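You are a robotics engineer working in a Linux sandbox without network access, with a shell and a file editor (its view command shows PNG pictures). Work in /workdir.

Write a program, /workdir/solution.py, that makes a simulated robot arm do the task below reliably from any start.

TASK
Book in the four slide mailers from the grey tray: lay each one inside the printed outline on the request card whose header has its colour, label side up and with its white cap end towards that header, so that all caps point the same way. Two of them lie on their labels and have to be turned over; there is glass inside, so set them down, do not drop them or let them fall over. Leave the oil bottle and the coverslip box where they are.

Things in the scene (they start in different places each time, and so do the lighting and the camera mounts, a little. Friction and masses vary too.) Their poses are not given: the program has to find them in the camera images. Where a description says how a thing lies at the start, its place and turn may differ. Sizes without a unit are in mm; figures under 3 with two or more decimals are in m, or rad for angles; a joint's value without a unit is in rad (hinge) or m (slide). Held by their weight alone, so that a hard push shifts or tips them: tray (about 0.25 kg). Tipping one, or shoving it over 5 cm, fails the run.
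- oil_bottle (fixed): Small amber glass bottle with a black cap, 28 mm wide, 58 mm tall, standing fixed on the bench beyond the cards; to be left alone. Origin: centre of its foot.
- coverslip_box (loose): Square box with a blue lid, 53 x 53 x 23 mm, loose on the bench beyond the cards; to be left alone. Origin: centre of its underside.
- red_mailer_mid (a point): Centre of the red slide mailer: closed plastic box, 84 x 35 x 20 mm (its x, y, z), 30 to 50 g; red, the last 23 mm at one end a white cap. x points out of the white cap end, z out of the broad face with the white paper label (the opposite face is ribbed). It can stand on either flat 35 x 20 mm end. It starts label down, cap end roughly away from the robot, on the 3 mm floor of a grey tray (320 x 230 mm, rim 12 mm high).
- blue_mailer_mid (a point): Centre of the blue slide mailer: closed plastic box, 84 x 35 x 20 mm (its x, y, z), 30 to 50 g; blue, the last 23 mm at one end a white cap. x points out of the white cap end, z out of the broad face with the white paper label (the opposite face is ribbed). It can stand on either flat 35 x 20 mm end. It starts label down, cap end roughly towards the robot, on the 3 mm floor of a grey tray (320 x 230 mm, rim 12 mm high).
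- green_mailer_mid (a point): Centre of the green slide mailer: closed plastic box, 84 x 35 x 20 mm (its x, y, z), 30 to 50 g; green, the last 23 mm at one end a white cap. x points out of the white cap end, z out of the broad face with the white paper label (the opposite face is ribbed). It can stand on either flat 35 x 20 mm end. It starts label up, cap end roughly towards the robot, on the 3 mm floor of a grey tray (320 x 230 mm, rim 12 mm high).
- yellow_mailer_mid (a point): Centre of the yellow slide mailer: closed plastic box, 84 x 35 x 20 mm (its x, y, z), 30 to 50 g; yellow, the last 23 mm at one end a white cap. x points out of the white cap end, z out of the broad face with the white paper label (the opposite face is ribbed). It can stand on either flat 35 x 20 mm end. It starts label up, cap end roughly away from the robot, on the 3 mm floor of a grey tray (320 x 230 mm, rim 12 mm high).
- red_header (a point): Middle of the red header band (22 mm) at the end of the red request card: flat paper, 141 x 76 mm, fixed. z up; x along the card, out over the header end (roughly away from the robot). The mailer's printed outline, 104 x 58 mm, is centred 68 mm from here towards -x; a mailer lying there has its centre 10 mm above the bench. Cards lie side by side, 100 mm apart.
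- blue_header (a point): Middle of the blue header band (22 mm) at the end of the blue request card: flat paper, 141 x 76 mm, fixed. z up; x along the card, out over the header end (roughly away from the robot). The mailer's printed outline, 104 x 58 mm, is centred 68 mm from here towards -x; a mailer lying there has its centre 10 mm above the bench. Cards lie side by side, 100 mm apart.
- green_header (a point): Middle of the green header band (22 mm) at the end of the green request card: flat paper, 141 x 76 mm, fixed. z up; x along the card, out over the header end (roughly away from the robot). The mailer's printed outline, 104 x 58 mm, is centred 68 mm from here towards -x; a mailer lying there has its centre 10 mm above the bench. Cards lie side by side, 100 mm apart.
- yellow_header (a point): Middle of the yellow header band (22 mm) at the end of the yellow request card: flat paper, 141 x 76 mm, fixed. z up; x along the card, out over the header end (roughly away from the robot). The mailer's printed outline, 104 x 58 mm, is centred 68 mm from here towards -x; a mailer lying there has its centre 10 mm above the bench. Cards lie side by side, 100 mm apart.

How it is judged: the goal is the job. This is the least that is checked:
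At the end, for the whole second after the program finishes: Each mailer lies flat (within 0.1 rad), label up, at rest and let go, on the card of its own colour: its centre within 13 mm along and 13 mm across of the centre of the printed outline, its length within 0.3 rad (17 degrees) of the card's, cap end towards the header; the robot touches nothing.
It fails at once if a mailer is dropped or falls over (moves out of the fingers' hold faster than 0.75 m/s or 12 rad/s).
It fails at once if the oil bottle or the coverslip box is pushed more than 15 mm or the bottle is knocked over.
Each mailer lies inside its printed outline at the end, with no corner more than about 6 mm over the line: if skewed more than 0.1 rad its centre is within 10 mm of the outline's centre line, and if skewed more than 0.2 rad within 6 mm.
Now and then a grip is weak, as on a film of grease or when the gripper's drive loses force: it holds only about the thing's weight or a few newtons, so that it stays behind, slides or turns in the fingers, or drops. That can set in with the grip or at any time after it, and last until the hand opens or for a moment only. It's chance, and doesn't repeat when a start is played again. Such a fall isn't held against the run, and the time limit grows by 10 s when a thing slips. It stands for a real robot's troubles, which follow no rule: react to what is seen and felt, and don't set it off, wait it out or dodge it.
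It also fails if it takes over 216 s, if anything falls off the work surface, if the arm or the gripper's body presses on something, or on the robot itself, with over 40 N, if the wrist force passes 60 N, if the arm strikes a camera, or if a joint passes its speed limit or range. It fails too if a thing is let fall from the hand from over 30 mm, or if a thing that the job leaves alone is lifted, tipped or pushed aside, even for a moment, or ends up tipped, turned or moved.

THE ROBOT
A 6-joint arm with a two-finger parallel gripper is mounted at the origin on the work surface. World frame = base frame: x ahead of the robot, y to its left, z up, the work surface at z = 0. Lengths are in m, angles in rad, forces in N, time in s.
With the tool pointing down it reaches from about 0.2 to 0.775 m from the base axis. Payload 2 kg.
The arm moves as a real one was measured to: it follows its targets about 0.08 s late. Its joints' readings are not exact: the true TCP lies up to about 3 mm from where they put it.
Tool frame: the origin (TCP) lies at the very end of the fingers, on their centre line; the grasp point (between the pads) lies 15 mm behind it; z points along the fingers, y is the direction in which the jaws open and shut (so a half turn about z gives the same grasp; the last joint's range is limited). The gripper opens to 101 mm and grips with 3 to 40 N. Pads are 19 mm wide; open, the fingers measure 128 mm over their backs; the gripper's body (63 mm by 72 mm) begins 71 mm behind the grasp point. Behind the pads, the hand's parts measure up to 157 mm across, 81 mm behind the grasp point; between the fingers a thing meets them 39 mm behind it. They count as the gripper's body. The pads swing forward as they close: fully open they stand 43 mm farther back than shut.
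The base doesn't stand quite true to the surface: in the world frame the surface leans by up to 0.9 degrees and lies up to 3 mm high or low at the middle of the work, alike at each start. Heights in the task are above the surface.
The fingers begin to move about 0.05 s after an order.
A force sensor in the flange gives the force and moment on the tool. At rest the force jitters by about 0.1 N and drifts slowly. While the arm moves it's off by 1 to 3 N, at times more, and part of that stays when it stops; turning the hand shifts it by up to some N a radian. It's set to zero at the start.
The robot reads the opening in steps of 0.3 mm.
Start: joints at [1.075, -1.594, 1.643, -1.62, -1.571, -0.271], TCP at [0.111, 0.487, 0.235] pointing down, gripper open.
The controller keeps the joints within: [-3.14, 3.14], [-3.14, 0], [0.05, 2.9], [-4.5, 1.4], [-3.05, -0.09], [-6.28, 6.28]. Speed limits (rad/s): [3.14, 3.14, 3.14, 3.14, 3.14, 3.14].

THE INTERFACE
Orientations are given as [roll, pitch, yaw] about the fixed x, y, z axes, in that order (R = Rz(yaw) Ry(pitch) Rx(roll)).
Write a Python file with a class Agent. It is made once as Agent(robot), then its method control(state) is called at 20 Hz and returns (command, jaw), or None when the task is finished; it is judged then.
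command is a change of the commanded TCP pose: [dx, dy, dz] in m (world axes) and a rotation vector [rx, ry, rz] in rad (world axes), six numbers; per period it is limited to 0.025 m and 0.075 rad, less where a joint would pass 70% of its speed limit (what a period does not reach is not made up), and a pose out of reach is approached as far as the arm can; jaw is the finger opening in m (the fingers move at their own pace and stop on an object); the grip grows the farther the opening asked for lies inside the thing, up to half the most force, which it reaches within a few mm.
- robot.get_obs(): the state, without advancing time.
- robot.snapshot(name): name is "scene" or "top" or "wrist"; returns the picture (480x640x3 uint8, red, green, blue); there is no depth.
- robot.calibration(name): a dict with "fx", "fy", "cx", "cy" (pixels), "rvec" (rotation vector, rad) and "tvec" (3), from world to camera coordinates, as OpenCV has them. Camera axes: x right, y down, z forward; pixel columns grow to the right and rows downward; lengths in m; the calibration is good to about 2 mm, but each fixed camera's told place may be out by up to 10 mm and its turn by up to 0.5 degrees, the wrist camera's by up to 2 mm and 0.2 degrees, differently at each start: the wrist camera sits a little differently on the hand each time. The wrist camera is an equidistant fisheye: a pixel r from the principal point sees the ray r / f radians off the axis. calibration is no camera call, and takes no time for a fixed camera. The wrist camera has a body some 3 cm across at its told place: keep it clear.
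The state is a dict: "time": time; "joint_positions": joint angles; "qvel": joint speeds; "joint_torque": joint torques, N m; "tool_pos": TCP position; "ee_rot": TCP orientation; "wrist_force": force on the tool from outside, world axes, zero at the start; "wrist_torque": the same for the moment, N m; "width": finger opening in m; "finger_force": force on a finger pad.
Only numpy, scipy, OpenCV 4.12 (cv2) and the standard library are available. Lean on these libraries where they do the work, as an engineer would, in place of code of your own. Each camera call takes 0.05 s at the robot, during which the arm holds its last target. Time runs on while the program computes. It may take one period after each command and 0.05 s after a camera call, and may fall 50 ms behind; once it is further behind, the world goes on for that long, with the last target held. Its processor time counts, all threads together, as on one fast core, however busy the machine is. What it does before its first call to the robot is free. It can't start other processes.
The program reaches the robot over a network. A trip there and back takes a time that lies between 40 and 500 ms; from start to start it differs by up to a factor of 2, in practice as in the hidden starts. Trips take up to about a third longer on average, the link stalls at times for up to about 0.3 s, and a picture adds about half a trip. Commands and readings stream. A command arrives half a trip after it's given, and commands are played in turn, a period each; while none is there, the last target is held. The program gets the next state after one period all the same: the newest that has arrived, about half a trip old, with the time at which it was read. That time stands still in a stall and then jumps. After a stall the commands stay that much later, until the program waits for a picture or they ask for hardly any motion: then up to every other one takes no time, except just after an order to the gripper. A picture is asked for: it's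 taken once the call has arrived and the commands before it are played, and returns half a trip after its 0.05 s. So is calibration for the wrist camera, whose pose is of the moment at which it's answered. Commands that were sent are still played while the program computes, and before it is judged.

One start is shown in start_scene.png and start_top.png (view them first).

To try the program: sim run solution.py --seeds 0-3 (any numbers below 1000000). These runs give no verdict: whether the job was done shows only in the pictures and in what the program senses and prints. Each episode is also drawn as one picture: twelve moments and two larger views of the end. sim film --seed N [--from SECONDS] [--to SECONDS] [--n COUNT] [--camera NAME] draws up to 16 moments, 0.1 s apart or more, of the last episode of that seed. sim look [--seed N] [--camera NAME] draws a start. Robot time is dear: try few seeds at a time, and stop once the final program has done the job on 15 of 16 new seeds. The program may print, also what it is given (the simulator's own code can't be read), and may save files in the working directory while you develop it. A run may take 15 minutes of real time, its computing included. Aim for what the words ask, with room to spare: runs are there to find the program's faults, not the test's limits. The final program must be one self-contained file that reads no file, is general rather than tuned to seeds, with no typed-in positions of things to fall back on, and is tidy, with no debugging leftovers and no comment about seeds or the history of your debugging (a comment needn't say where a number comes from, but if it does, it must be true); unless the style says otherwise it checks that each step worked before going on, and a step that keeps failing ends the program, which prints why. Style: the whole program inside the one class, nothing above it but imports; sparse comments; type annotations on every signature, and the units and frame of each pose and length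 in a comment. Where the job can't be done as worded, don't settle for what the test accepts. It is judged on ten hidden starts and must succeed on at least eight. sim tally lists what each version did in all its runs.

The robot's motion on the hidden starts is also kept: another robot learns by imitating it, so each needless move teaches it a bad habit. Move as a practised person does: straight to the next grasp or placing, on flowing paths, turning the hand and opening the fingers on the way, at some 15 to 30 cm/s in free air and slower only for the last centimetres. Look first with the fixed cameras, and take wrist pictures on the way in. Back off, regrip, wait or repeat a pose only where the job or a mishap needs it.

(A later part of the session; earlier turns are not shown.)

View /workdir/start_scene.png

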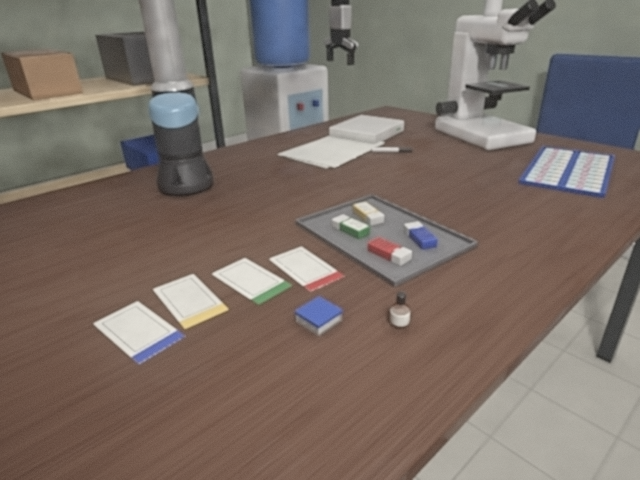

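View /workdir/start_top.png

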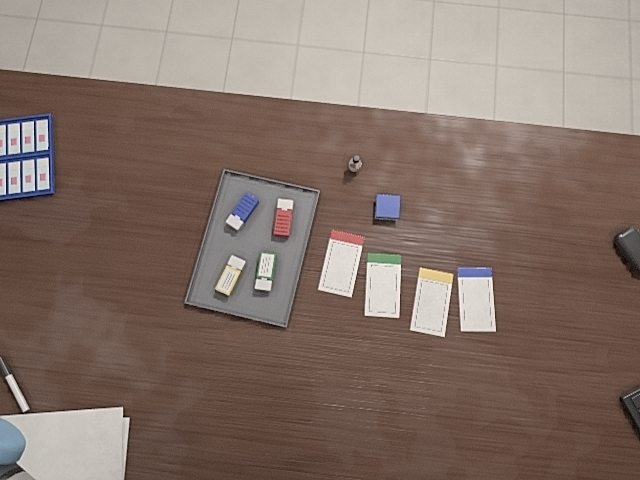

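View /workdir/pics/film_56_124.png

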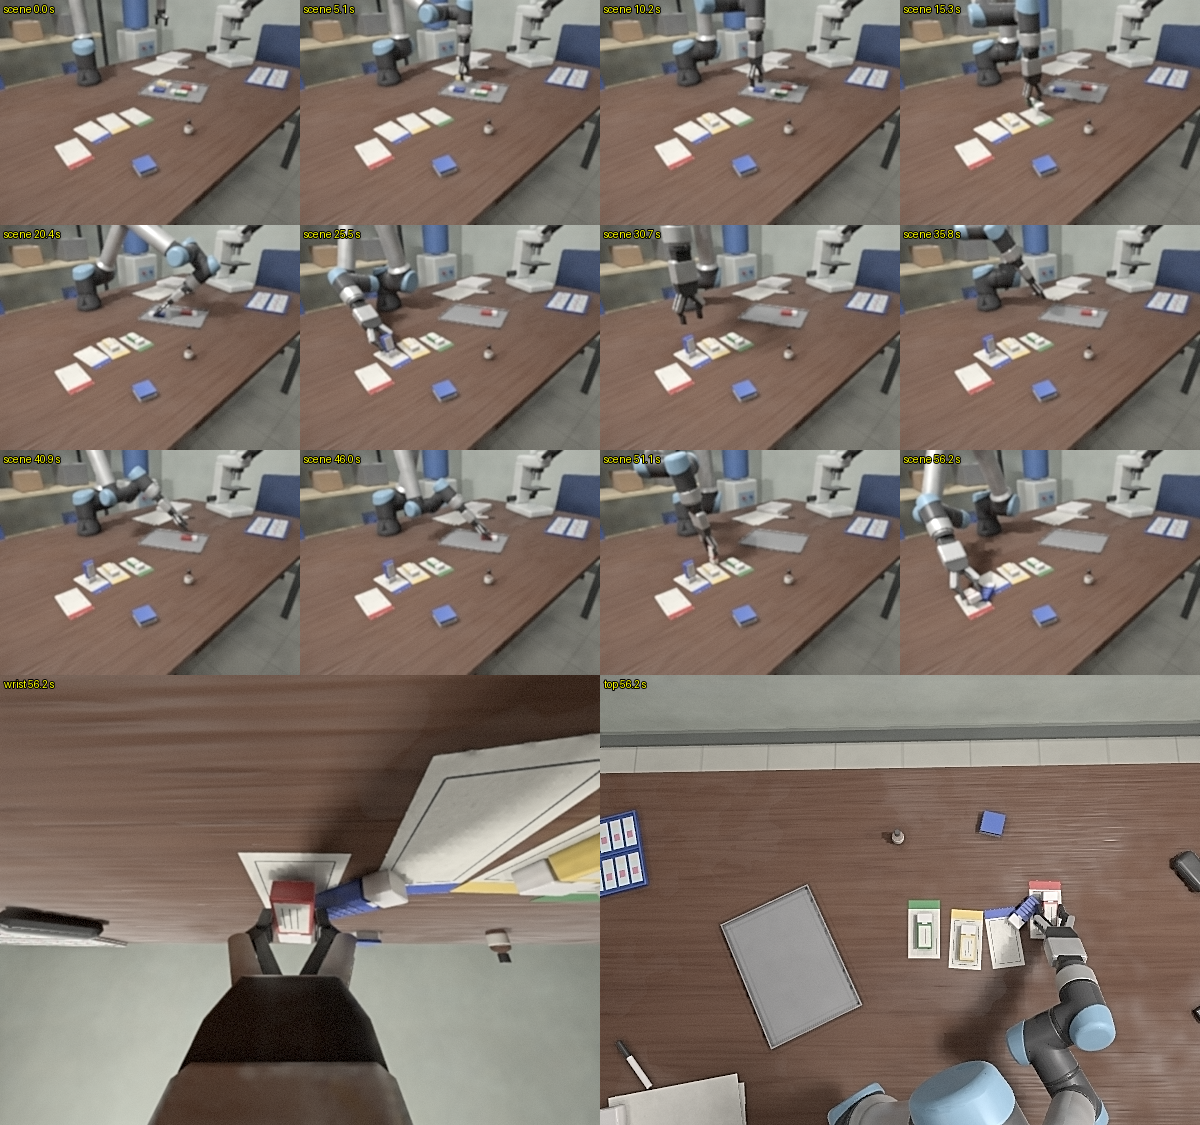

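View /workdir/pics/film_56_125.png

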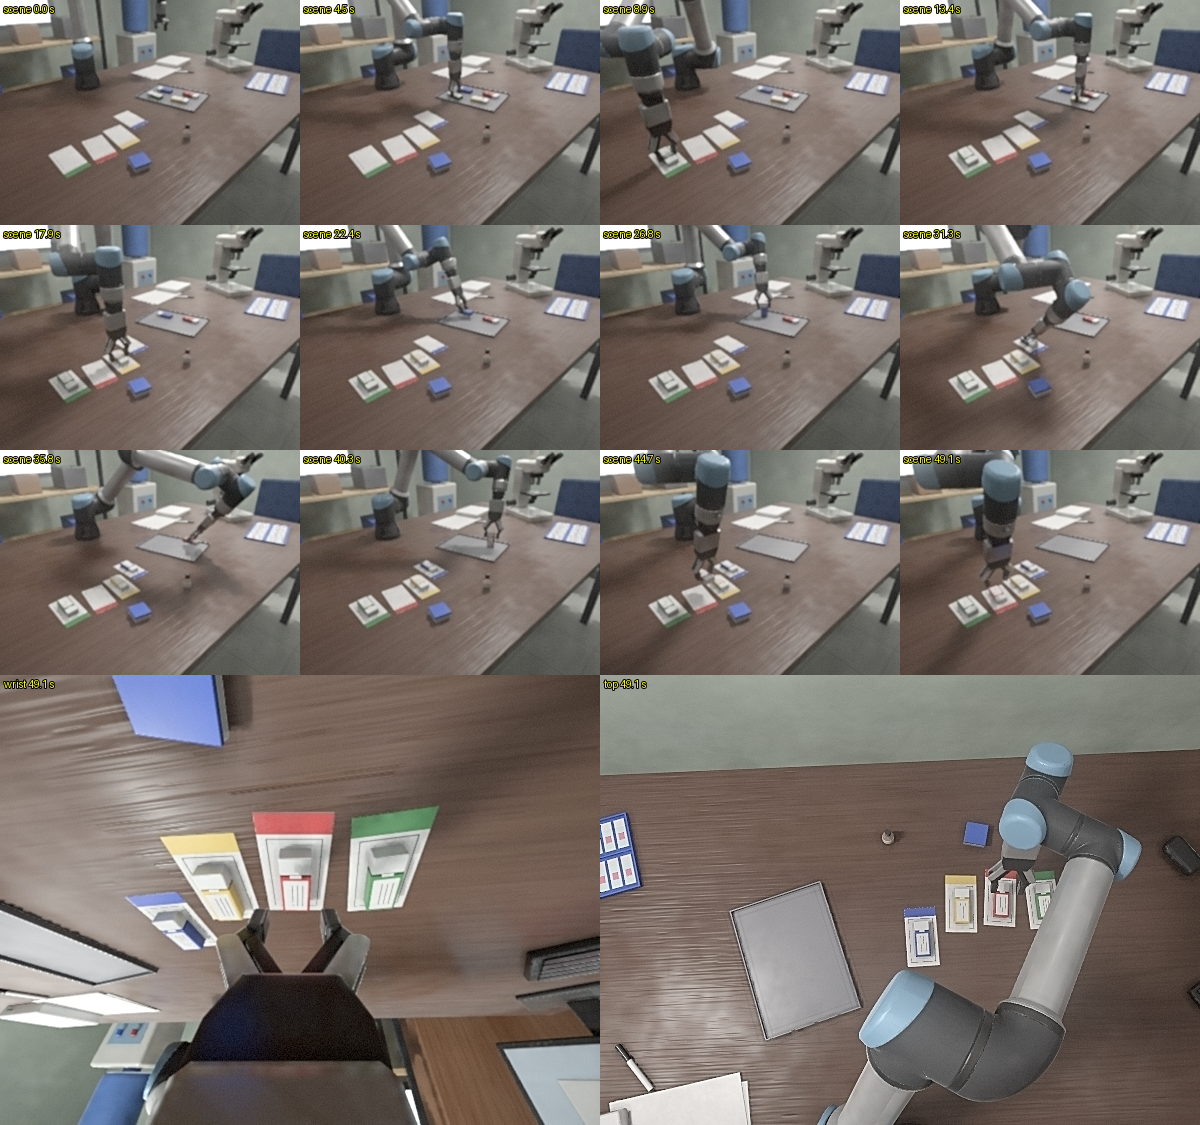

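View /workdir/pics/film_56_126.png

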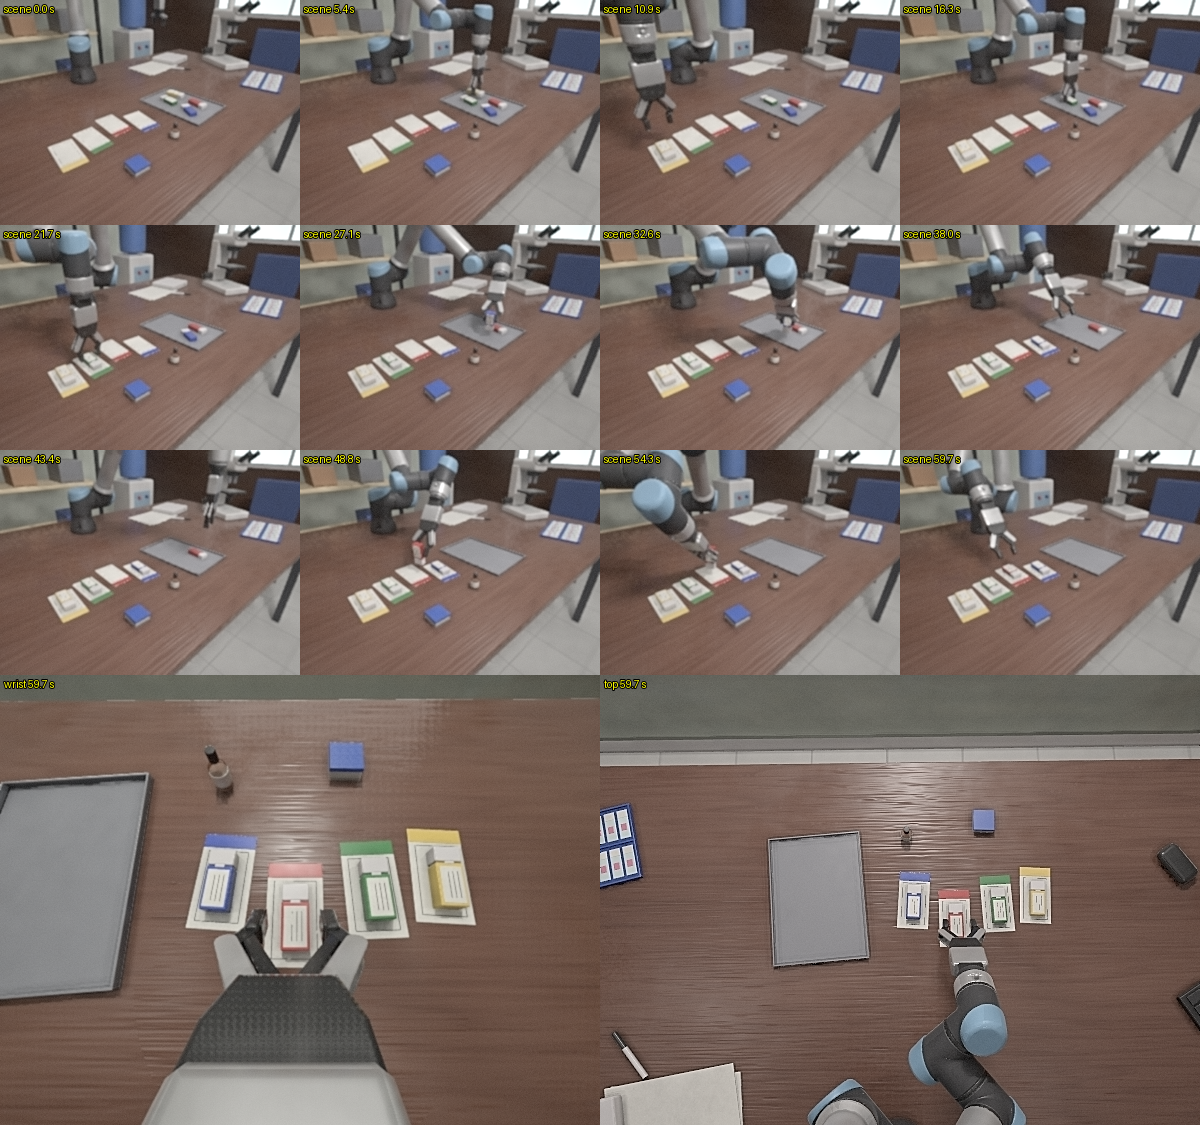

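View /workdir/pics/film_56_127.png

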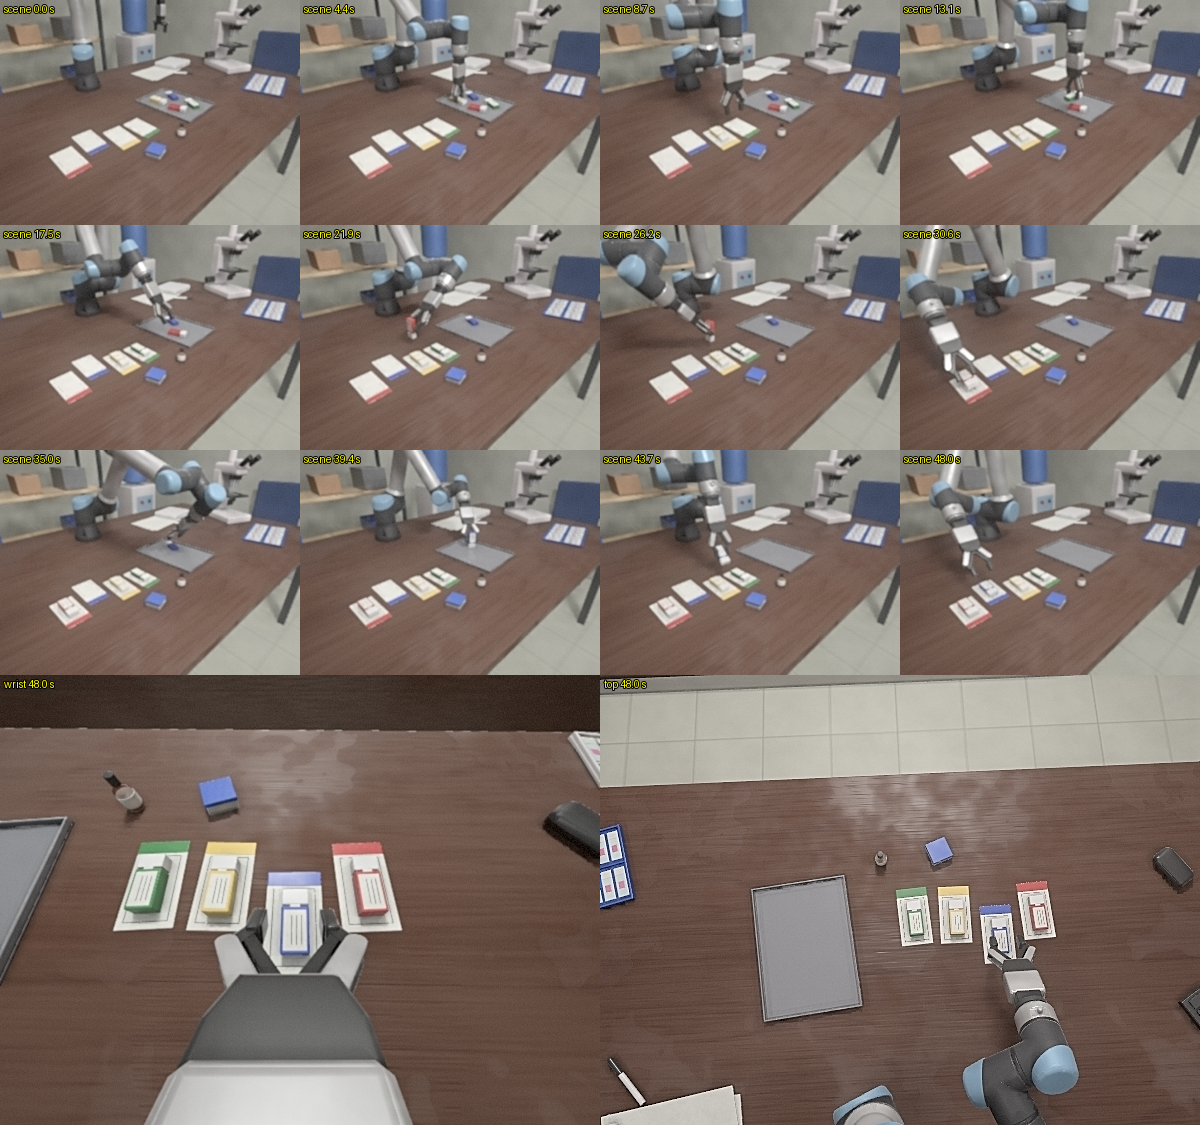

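```bash
cd /workdir && sim film --seed 124 --from 21 --to 32 --n 16 --camera wrist; sim film --seed 124 --from 32 --to 48 --n 16 --camera wrist;  sim film --seed 126 --from 7 --to 14 --n 16 --camera wrist; sim film --seed 127 --from 18.5 --to 31 --n 16 --camera wrist; sh dev.sh 124
```

```text
picture: /workdir/pics/part_10_124.png
picture: /workdir/pics/part_11_124.png
picture: /workdir/pics/part_12_126.png
picture: /workdir/pics/part_13_127.png
seed 124: ran (51.88 s, 0.83 s of it while the program computed)
  peaks (forces smoothed over 0.04 s; joint_speed as a share of its limit): {'wrist_N': 15.48, 'joint_speed': 0.51}
  printed:
    /workdir/data/r8944.pkl
    2.9   sight yellow True [-15.7  -1.6  -2.8] [-0.  -0.1  2.2] [0.82, 0.76, 0.55, 0.51] oncard 
    2.9   tray [-1.  1. -4.] 0.94
    2.9 grasp yellow [366. 273.   2.  10.  -0.] -> [ 495. -154.    9.] [-5.  0.] 0.00s
    7.1   held False [-0.5  1.6  0.2] pitch 0.0 [0.88, 0.94] w 34.4 F 18.4
    7.1     cards ('r', [0.6, 1.4, -1.1]) ('b', [-0.2, 0.5, -1.8]) ('g', [-0.3, -0.6, -3.1]) ('y', [0.4, -1.3, -2.0]) [0.93, 0.93, 0.96, 0.97]
    8.6   sight yellow True [-1.1 -0.2 -0.8] [0.1 0.5 0.4] [0.84] oncard [-1.1 -0.3  9.4]
    8.6   down dz 1.0 peak 15.1 t 1.1 ff 7.0 bench [-2.   0.4 -1.8]
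    11.1   sight green True [-0.8  0.8 -2.9] [ 0.  -0.1  2.9] [0.99] oncard 
    11.1 grasp green [504. 240.   2.  27.  -0.] -> [521. -57.   8.] [179.   0.] 0.00s
    15.5   held False [-0.3 -0.2  0.1] pitch 0.1 [0.83, 0.89] w 34.4 F 19.8
    15.5     cards ('g', [-2.4, 2.1, 0.5]) [0.93]
    17.1   sight green True [ 0.9  0.1 -0.5] [ 0.1 -0.1  0.1] [0.98] oncard [ 0.9  0.1 10. ]
    17.1   down dz 0.1 peak 2.4 t 1.2 ff 7.6 bench [-2.2 -0.2 -2.3]
    19.2   sight blue True [-3.5 -1.5 -3.1] [ 0.  -0.1  1.2] [0.98] oncard 
    19.2 grasp blue [382. 183.  11. 213. -46.] -> [ 499. -247.   40.] [187.  44.] 0.02s
    23.2   held True [0.9 0.2 0.3] pitch 0.3 [0.65, 0.9, 0.9] w 34.4 F 18.4
    23.2     cards ('b', [-0.9, 1.4, -0.4]) [0.94]
    The blue mailer has shifted in the fingers
    24.3   held False [-0.9  0.2 -0.3] pitch 0.0 [0.8, 0.69] w 34.4 F 18.4
    24.3     cards ('b', [0.0, 1.2, 0.0]) [0.97]
    25.9   down dz -2.1 peak 13.5 t 1.6 ff 7.2 bench [-2.4  1.  -1.4]
    28.1   sight blue True [ 1.7 -0.6  1. ] [ 0.1 -0.7 -0. ] [0.69] oncard 
    28.1     cards ('b', [-3.7, -0.8, 1.3]) [0.93]
    28.1 grasp blue [ 501. -247.   32.  187.  -43.] -> [ 494. -245.    8.] [187.  46.] 0.01s
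    30.6   held False [-0.6  0.1 -0.5] pitch -1.2 [0.58, 0.58] w 34.4 F 19.1
    30.6     cards ('b', [3.4, 0.8, -1.2]) [0.94]
    33.3   sight blue True [ 0.6 -0.3 -1.6] [-0.1 -0.1 -0.3] [0.8] oncard [ 0.6 -0.4  8.3]
    33.3   down dz -4.1 peak 8.3 t 2.2 ff 8.7 bench [-2.5  1.4 -0.7]
    36.4   sight red True [ 0.7  2.  -1.8] [-0.1  0.2  3.3] [0.99] oncard 
    36.4 grasp red [486. 319.  11. 215. -39.] -> [ 435. -104.   40.] [88. 51.] 0.02s
    40.9   held False [-0.1  0.1  0.3] pitch -0.3 [0.95, 0.85] w 34.1 F 18.9
    42.5   down dz -1.3 peak 14.5 t 1.6 ff 6.9 bench [-2.4  2.7 -0. ]
    44.9   sight red True [0.6 1.3 1.5] [ 0.2 -0.2  0.7] [0.74] oncard 
    44.9 grasp red [ 436. -100.   35.   89.  -65.] -> [ 565. -348.    8.] [-2. 25.] 0.01s
    47.8   held False [0.3 0.1 0.1] pitch -1.5 [0.71, 0.69] w 34.1 F 21.1
    47.8     cards ('r', [-0.8, 0.9, 1.0]) [0.93]
    49.4   sight red True [-0.2 -0.2  0. ] [0.1 0.8 0.3] [0.78] oncard [-0.2 -0.3  8.3]
    49.4   down dz 0.8 peak 11.1 t 1.2 ff 6.9 bench [-2.3  4.  -0.7]
    All four mailers are booked in
seed 124 drawn, picture: /workdir/pics/film_57_124.png
1 run
```

View /workdir/pics/part_10_124.png

View /workdir/pics/part_11_124.png

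View /workdir/pics/part_12_126.png

View /workdir/pics/part_13_127.png

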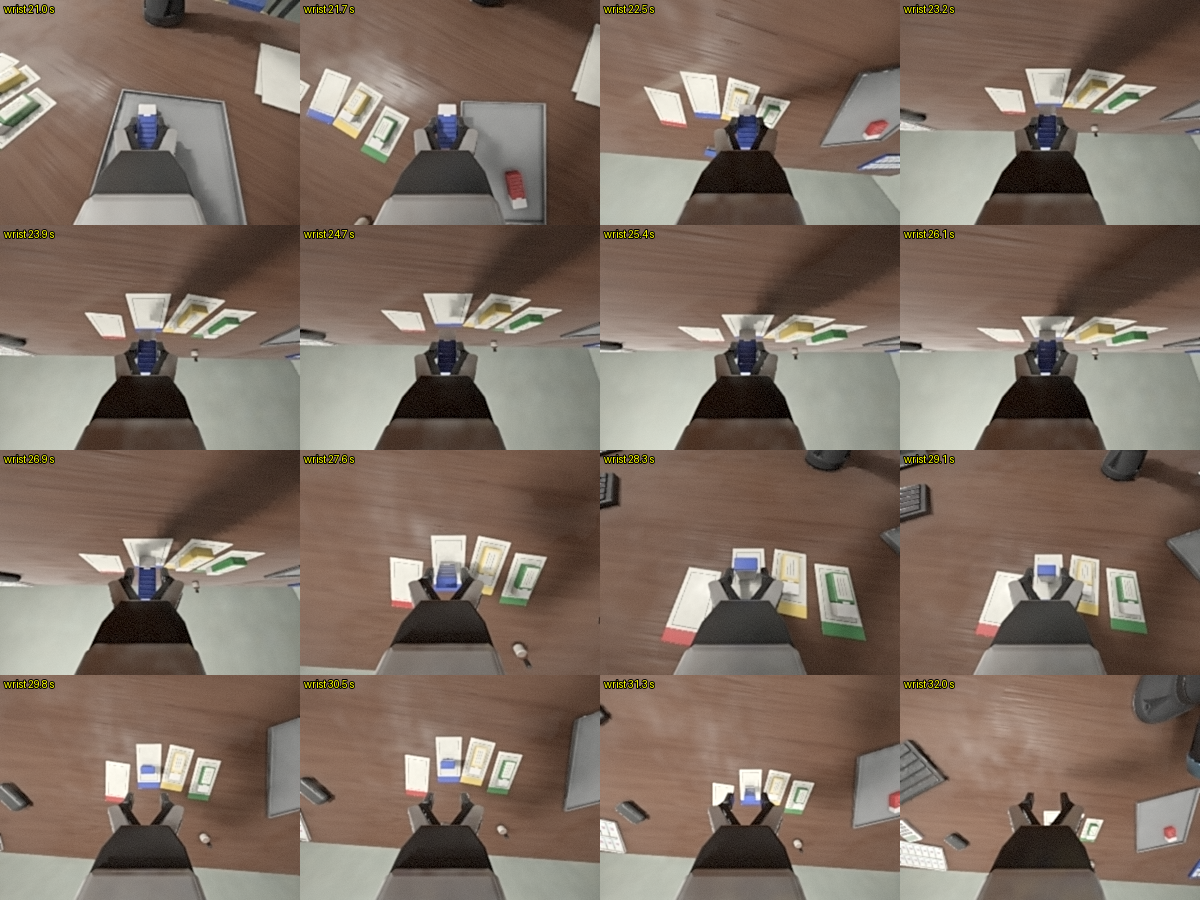

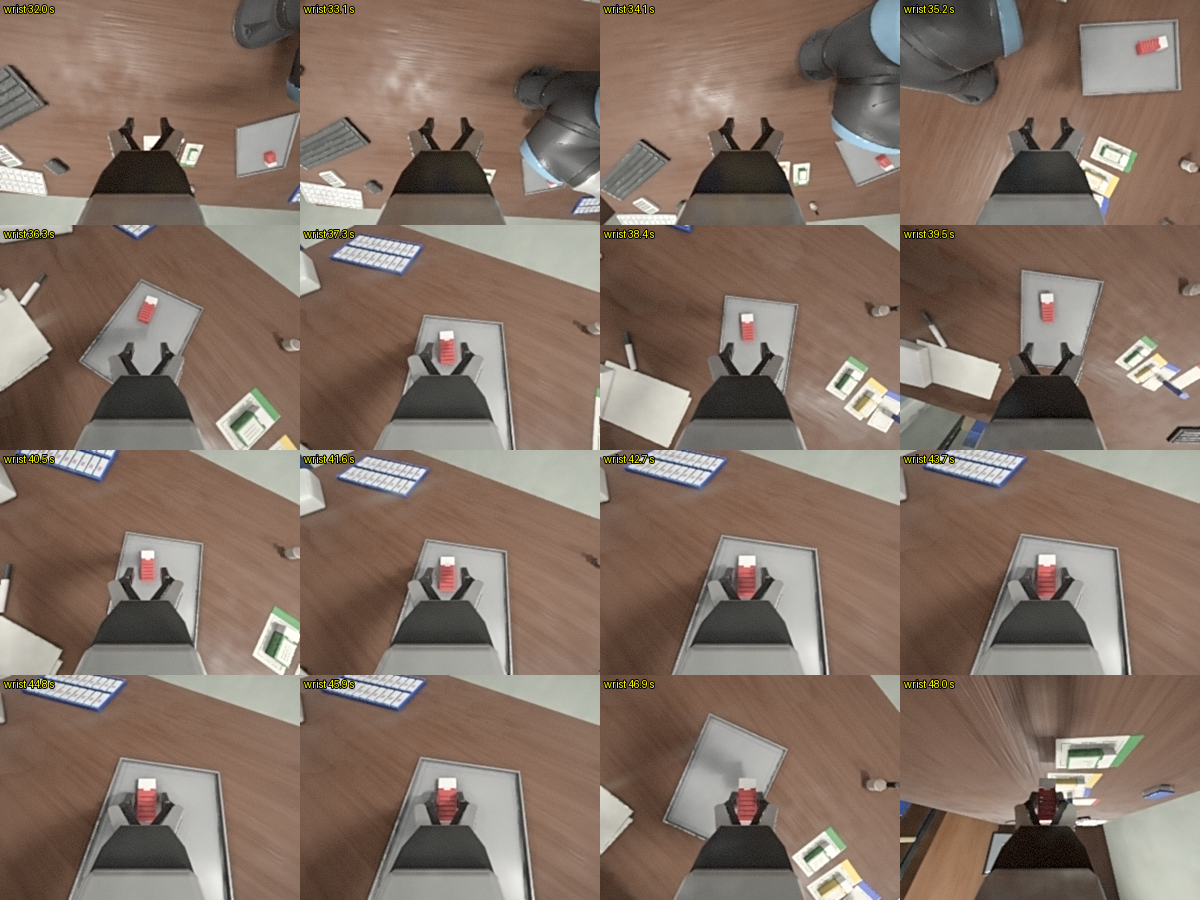

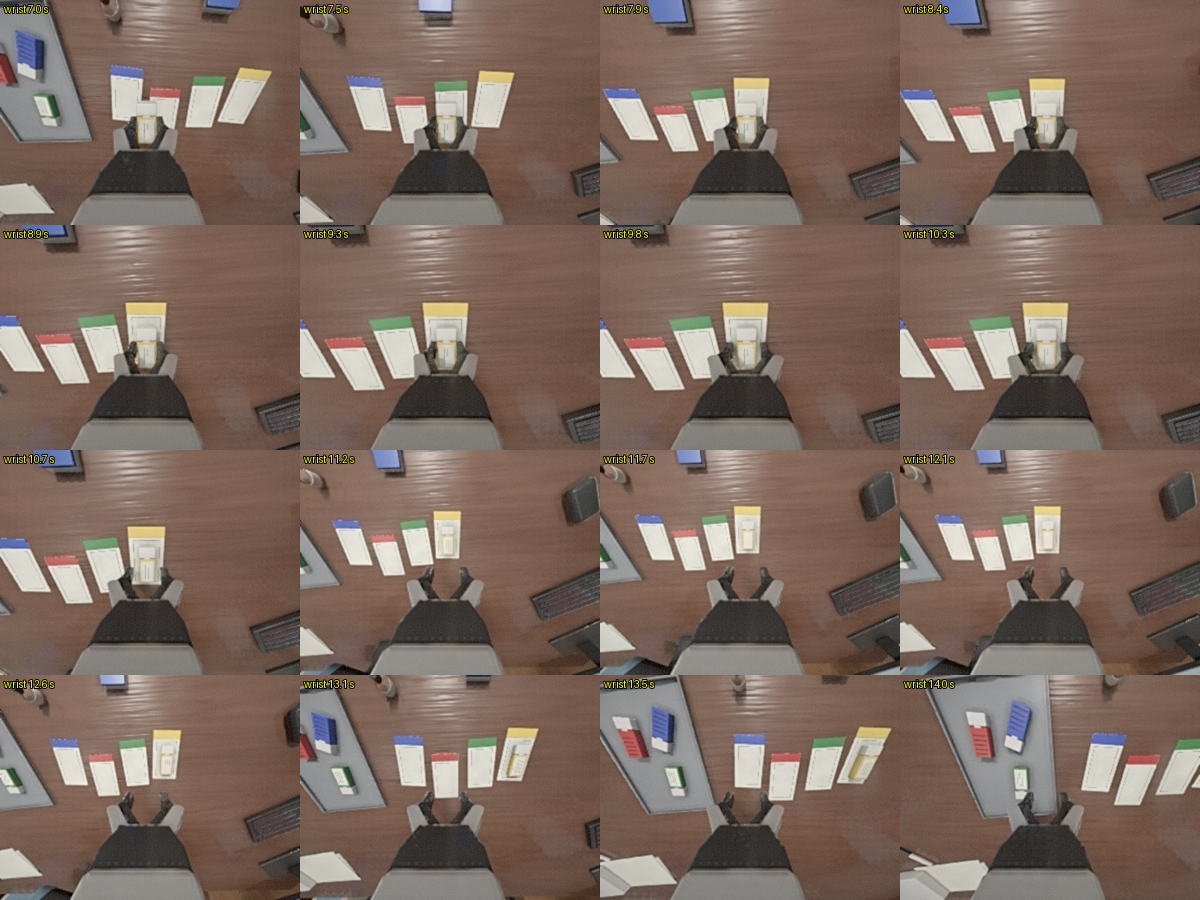

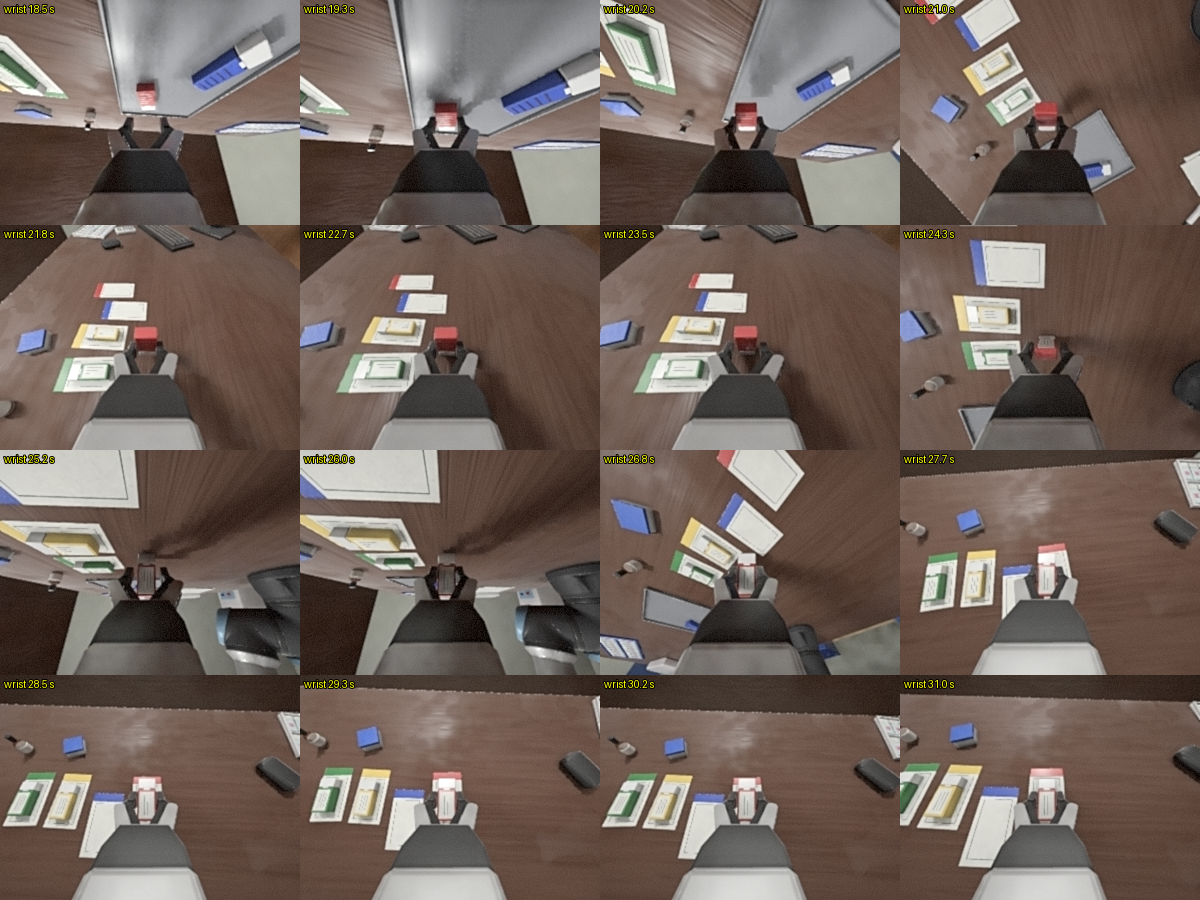

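```bash
cd /workdir && cat > t5.py <<'EOF'
_B2=Agent
class Agent(_B2):
    def _handle(s,c,just_seen):
        s.did=getattr(s,'did',set())
        if s._up_axis(s.mailers[c])==0 and c not in s.did and (c=='blue' or not getattr(s,'skip',0)) and not (c=='red' and not s._booked('blue')):
            s.did.add(c);spot=s.mailers[c][:2,3];yaw=s.hand[3];h=np.array([np.cos(yaw),np.sin(yaw)]);n=np.array([-h[1],h[0]])
            s.say('eye in tool',np.linalg.inv(s.mount)[:3,3]*1e3,'cap up',s.mailers[c][2,0])
            yield from s._move([(s._raised(s.hand,0.1-s.hand[2]),s.FAST)])
            for a,b,z in ((-.05,0,.15),(-.16,0,.12),(-.05,.11,.12),(-.05,-.11,.12)):
                L=np.r_[spot+a*h+b*n,z,yaw,0]
                if not .3<np.linalg.norm(L[:2])<.72: continue
                yield from s._move([(L,s.FAST)]);s._wrist_view();s.V[-1]['look']=(c,a,b)
            s.robot.snapshot('top')
        return (yield from super()._handle(c,just_seen))
EOF
sh dev.sh 126-127 t5.py | grep -v "cards\|tray"
```

```text
seed 126: ran (64.55 s, 0.97 s of it while the program computed)
  peaks (forces smoothed over 0.04 s; joint_speed as a share of its limit): {'wrist_N': 14.58, 'joint_speed': 0.58}
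  printed:
    /workdir/data/r8195.pkl
    3.4   sight yellow True [ 3.7  0.8 -3.1] [-0.1  0.2  2.4] [0.99] oncard 
    3.4 grasp yellow [511. 235.   2.  10.   0.] -> [ 585. -348.    9.] [-3.  0.] 0.00s
    8.1   held False [-0.6  0.4 -0.1] pitch 0.5 [0.9, 0.89] w 34.4 F 19.7
    10.0   sight yellow True [-1.1 -0.3 -0.7] [-0.   0.3  0.3] [0.8] oncard [-1.1 -0.4  8.9]
    10.0   down dz 0.1 peak 3.1 t 1.4 ff 7.5 bench [-1.8  0.1 -3. ]
    12.9   sight green True [ 1.2  3.3 -1.9] [-0.  -0.2 -3.1] [0.94] oncard 
    12.9 grasp green [539. 158.   3.  -3.  -0.] -> [ 561. -255.    9.] [-178.    0.] 0.01s
    17.8   held False [-0.   0.2  0.3] pitch -0.0 [0.92, 0.94] w 34.4 F 19.7
    19.5   sight green True [ 0.6 -0.1 -0.3] [ 0.  -0.1  0.2] [0.94] oncard [ 0.6 -0.1 10.3]
    19.5   down dz 0.7 peak 7.7 t 1.1 ff 7.5 bench [-1.6  0.5 -2.7]
    22.2   sight blue True [-1.9 -1.2 -0.5] [-0.  -0.   1.9] [0.97] oncard 
    22.2 grasp blue [ 650.  156.   11. -202.  -32.] -> [657. 153.  44.] [-244.   58.] 0.02s
    25.9   held False [ 0.  -0.   0.1] pitch -0.1 [0.9, 0.95] w 34.1 F 19.3
    27.6   down dz -1.5 peak 13.5 t 1.7 ff 6.9 bench [-1.6  1.  -2.5]
    27.6 eye in tool [  89.8    6.  -171.5] cap up -1.0
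    33.0   sight blue True [-0.2  3.7  0.9] [ 0.3 -0.3 -1. ] [0.89, 0.49] oncard 
    33.0 grasp blue [ 656.  157.   36. -245.  -51.] -> [572. -45.   9.] [-184.   39.] 0.01s
    37.2   held False [-0.7  0.1 -0.5] pitch -0.5 [0.79, 0.84] w 34.4 F 19.9
    39.6   sight blue True [-0.3 -0.1 -2.2] [0.  0.1 0.3] [0.93] oncard [-0.3 -0.1  8.8]
    39.6   down dz -4.0 peak 8.5 t 1.9 ff 7.6 bench [-2.   2.  -2.4]
    41.7   sight red True [ 1.3 -0.4 -4.5] [ 0.1 -0.2 -4.2] [0.98] oncard 
    41.7 grasp red [ 654.  231.    9. -184.   46.] -> [ 526. -149.   40.] [-60. -44.] 0.03s
    46.3   held False [-0.1 -0.   0.3] pitch -0.4 [0.62, 0.65] w 34.4 F 21.5
    47.9   down dz -0.3 peak 14.5 t 1.6 ff 7.7 bench [-2.1  0.9 -3.2]
    47.9 eye in tool [  89.8    5.9 -171.5] cap up -1.0
    56.2   sight red True [-0.2  1.8 -0. ] [-0.1 -0.1 -0.2] [0.91, 0.92] oncard 
    56.2 grasp red [ 526. -147.   32.  -60.   51.] -> [ 524. -147.    8.] [  0. -39.] 0.01s
    60.4   held False [1.1 0.  0.7] pitch -0.4 [0.93, 0.93] w 34.1 F 19.6
    62.0   sight red True [ 2.2 -0.2  0.7] [-0.  -0.1  0.3] [0.62, 0.62, 0.42, 0.82, 0.93] oncard [ 2.2 -0.2 10.3]
    62.0   down dz 0.5 peak 6.4 t 1.2 ff 6.8 bench [-2.   0.5 -3.3]
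    All four mailers are booked in
seed 127: ran (55.21 s, 1.15 s of it while the program computed)
  peaks (forces smoothed over 0.04 s; joint_speed as a share of its limit): {'wrist_N': 14.51, 'joint_speed': 0.57}
  printed:
    /workdir/data/r16072.pkl
    3.2   sight yellow True [ 0.7 -7.5 -2.9] [-0.   0.2  2.6] [0.96] oncard 
    3.2 grasp yellow [444. 159.   2.  11.   0.] -> [ 560. -155.    8.] [-1.  0.] 0.00s
    6.6   held False [0.1 0.3 0.1] pitch 0.5 [0.87, 0.82] w 34.4 F 18.7
    8.0   sight yellow True [-0.6 -0.4 -0.8] [-0.   0.2  0.3] [0.67] oncard [-0.6 -0.4  9.5]
    8.0   down dz 0.8 peak 13.5 t 1.1 ff 7.0 bench [-2.   0.3 -1.7]
    10.3   sight green True [ 0.3 -2.  -2.3] [-0.1 -0.2 -3.8] [0.96] oncard 
    10.3 grasp green [584. 251.   3. -20.  -0.] -> [562. -55.   8.] [-177.    0.] 0.00s
    14.7   held False [0.3 0.2 0.4] pitch 0.2 [0.94, 0.95] w 34.4 F 19.9
    16.3   sight green True [ 0.5 -0.1 -0.7] [ 0.1 -0.2  0. ] [0.93] oncard [ 0.5 -0.1 10. ]
    16.3   down dz 0.2 peak 3.6 t 1.2 ff 7.5 bench [-2.1  0.3 -1.6]
    18.2   sight red True [-2.5  0.4 -4.7] [ 0.  -0.1  4.6] [0.98] oncard 
    18.2 grasp red [ 572.  169.    8. -159.   39.] -> [ 433. -106.   40.] [-87. -51.] 0.02s
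    22.0   held False [ 0.6 -0.3  0.1] pitch 0.6 [0.83, 0.82] w 34.4 F 21.2
    23.3   down dz -0.5 peak 13.7 t 1.3 ff 7.5 bench [-2.4  0.2 -2.8]
    25.4   sight red True [ 0.2  1.2 -1.9] [ 0.1 -0.2  0.5] [0.9] oncard 
    25.4 grasp red [ 433. -106.   29.  -87.   44.] -> [ 563. -355.    9.] [  3. -46.] 0.00s
    28.2   held True [0.5 0.3 0.4] pitch 0.1 [0.64, 0.89, 0.89] w 34.1 F 18.5
    The red mailer has shifted in the fingers
    29.1   held True [-0.3 -0.   0.1] pitch -0.5 [0.59, 0.79, 0.79, 0.79, 0.79, 0.78, 0.79, 0.79, 0.8, 0.79, 0.72, 0.79, 0.5] w 34.1 F 18.5
    The red mailer has shifted in the fingers
    30.2   held False [0.3 0.2 0. ] pitch 0.4 [0.64, 0.91] w 34.1 F 18.5
    31.5   sight red True [ 0.4 -0.3  0.2] [0.  0.  0.5] [0.91] oncard [ 0.4 -0.4 10.4]
    31.5   down dz 1.1 peak 8.0 t 1.1 ff 6.4 bench [-2.3  0.4 -3.4]
    34.8   sight blue True [-0.3 -0.6 -5.5] [ 0.1  0.4 -0.4] [0.81, 0.7, 0.76, 0.41] oncard 
    34.8 grasp blue [441. 253.   8. -16.  46.] -> [450. 250.  41.] [-29. -44.] 0.02s
    38.5   held False [0.  0.4 0.2] pitch 0.4 [0.89, 0.94] w 34.4 F 18.4
    39.5   down dz 0.4 peak 8.7 t 1.1 ff 7.8 bench [-2.6  1.7 -4.3]
    39.5 eye in tool [  89.8    5.8 -171.5] cap up -1.0000000000000002
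    46.9   sight blue True [-1.1  2.5  0.3] [ 0.   0.1 -0.2] [0.99] oncard 
    46.9 grasp blue [449. 252.  32. -30.  44.] -> [ 510. -256.    9.] [  1. -46.] 0.01s
    51.2   held False [ 1.5 -0.1  0.8] pitch -0.1 [0.97, 0.97] w 34.1 F 18.4
    52.9   sight blue True [ 2.2 -0.3  0.9] [-0.  -0.2  0.2] [0.65, 0.65, 0.3, 0.76, 0.56] oncard [ 2.3 -0.3 11.3]
    52.9   down dz 0.6 peak 8.0 t 1.2 ff 6.6 bench [-2.5  1.4 -4.4]
    All four mailers are booked in
seed 126 drawn, picture: /workdir/pics/film_59_126.png
seed 127 drawn, picture: /workdir/pics/film_59_127.png
2 run
```

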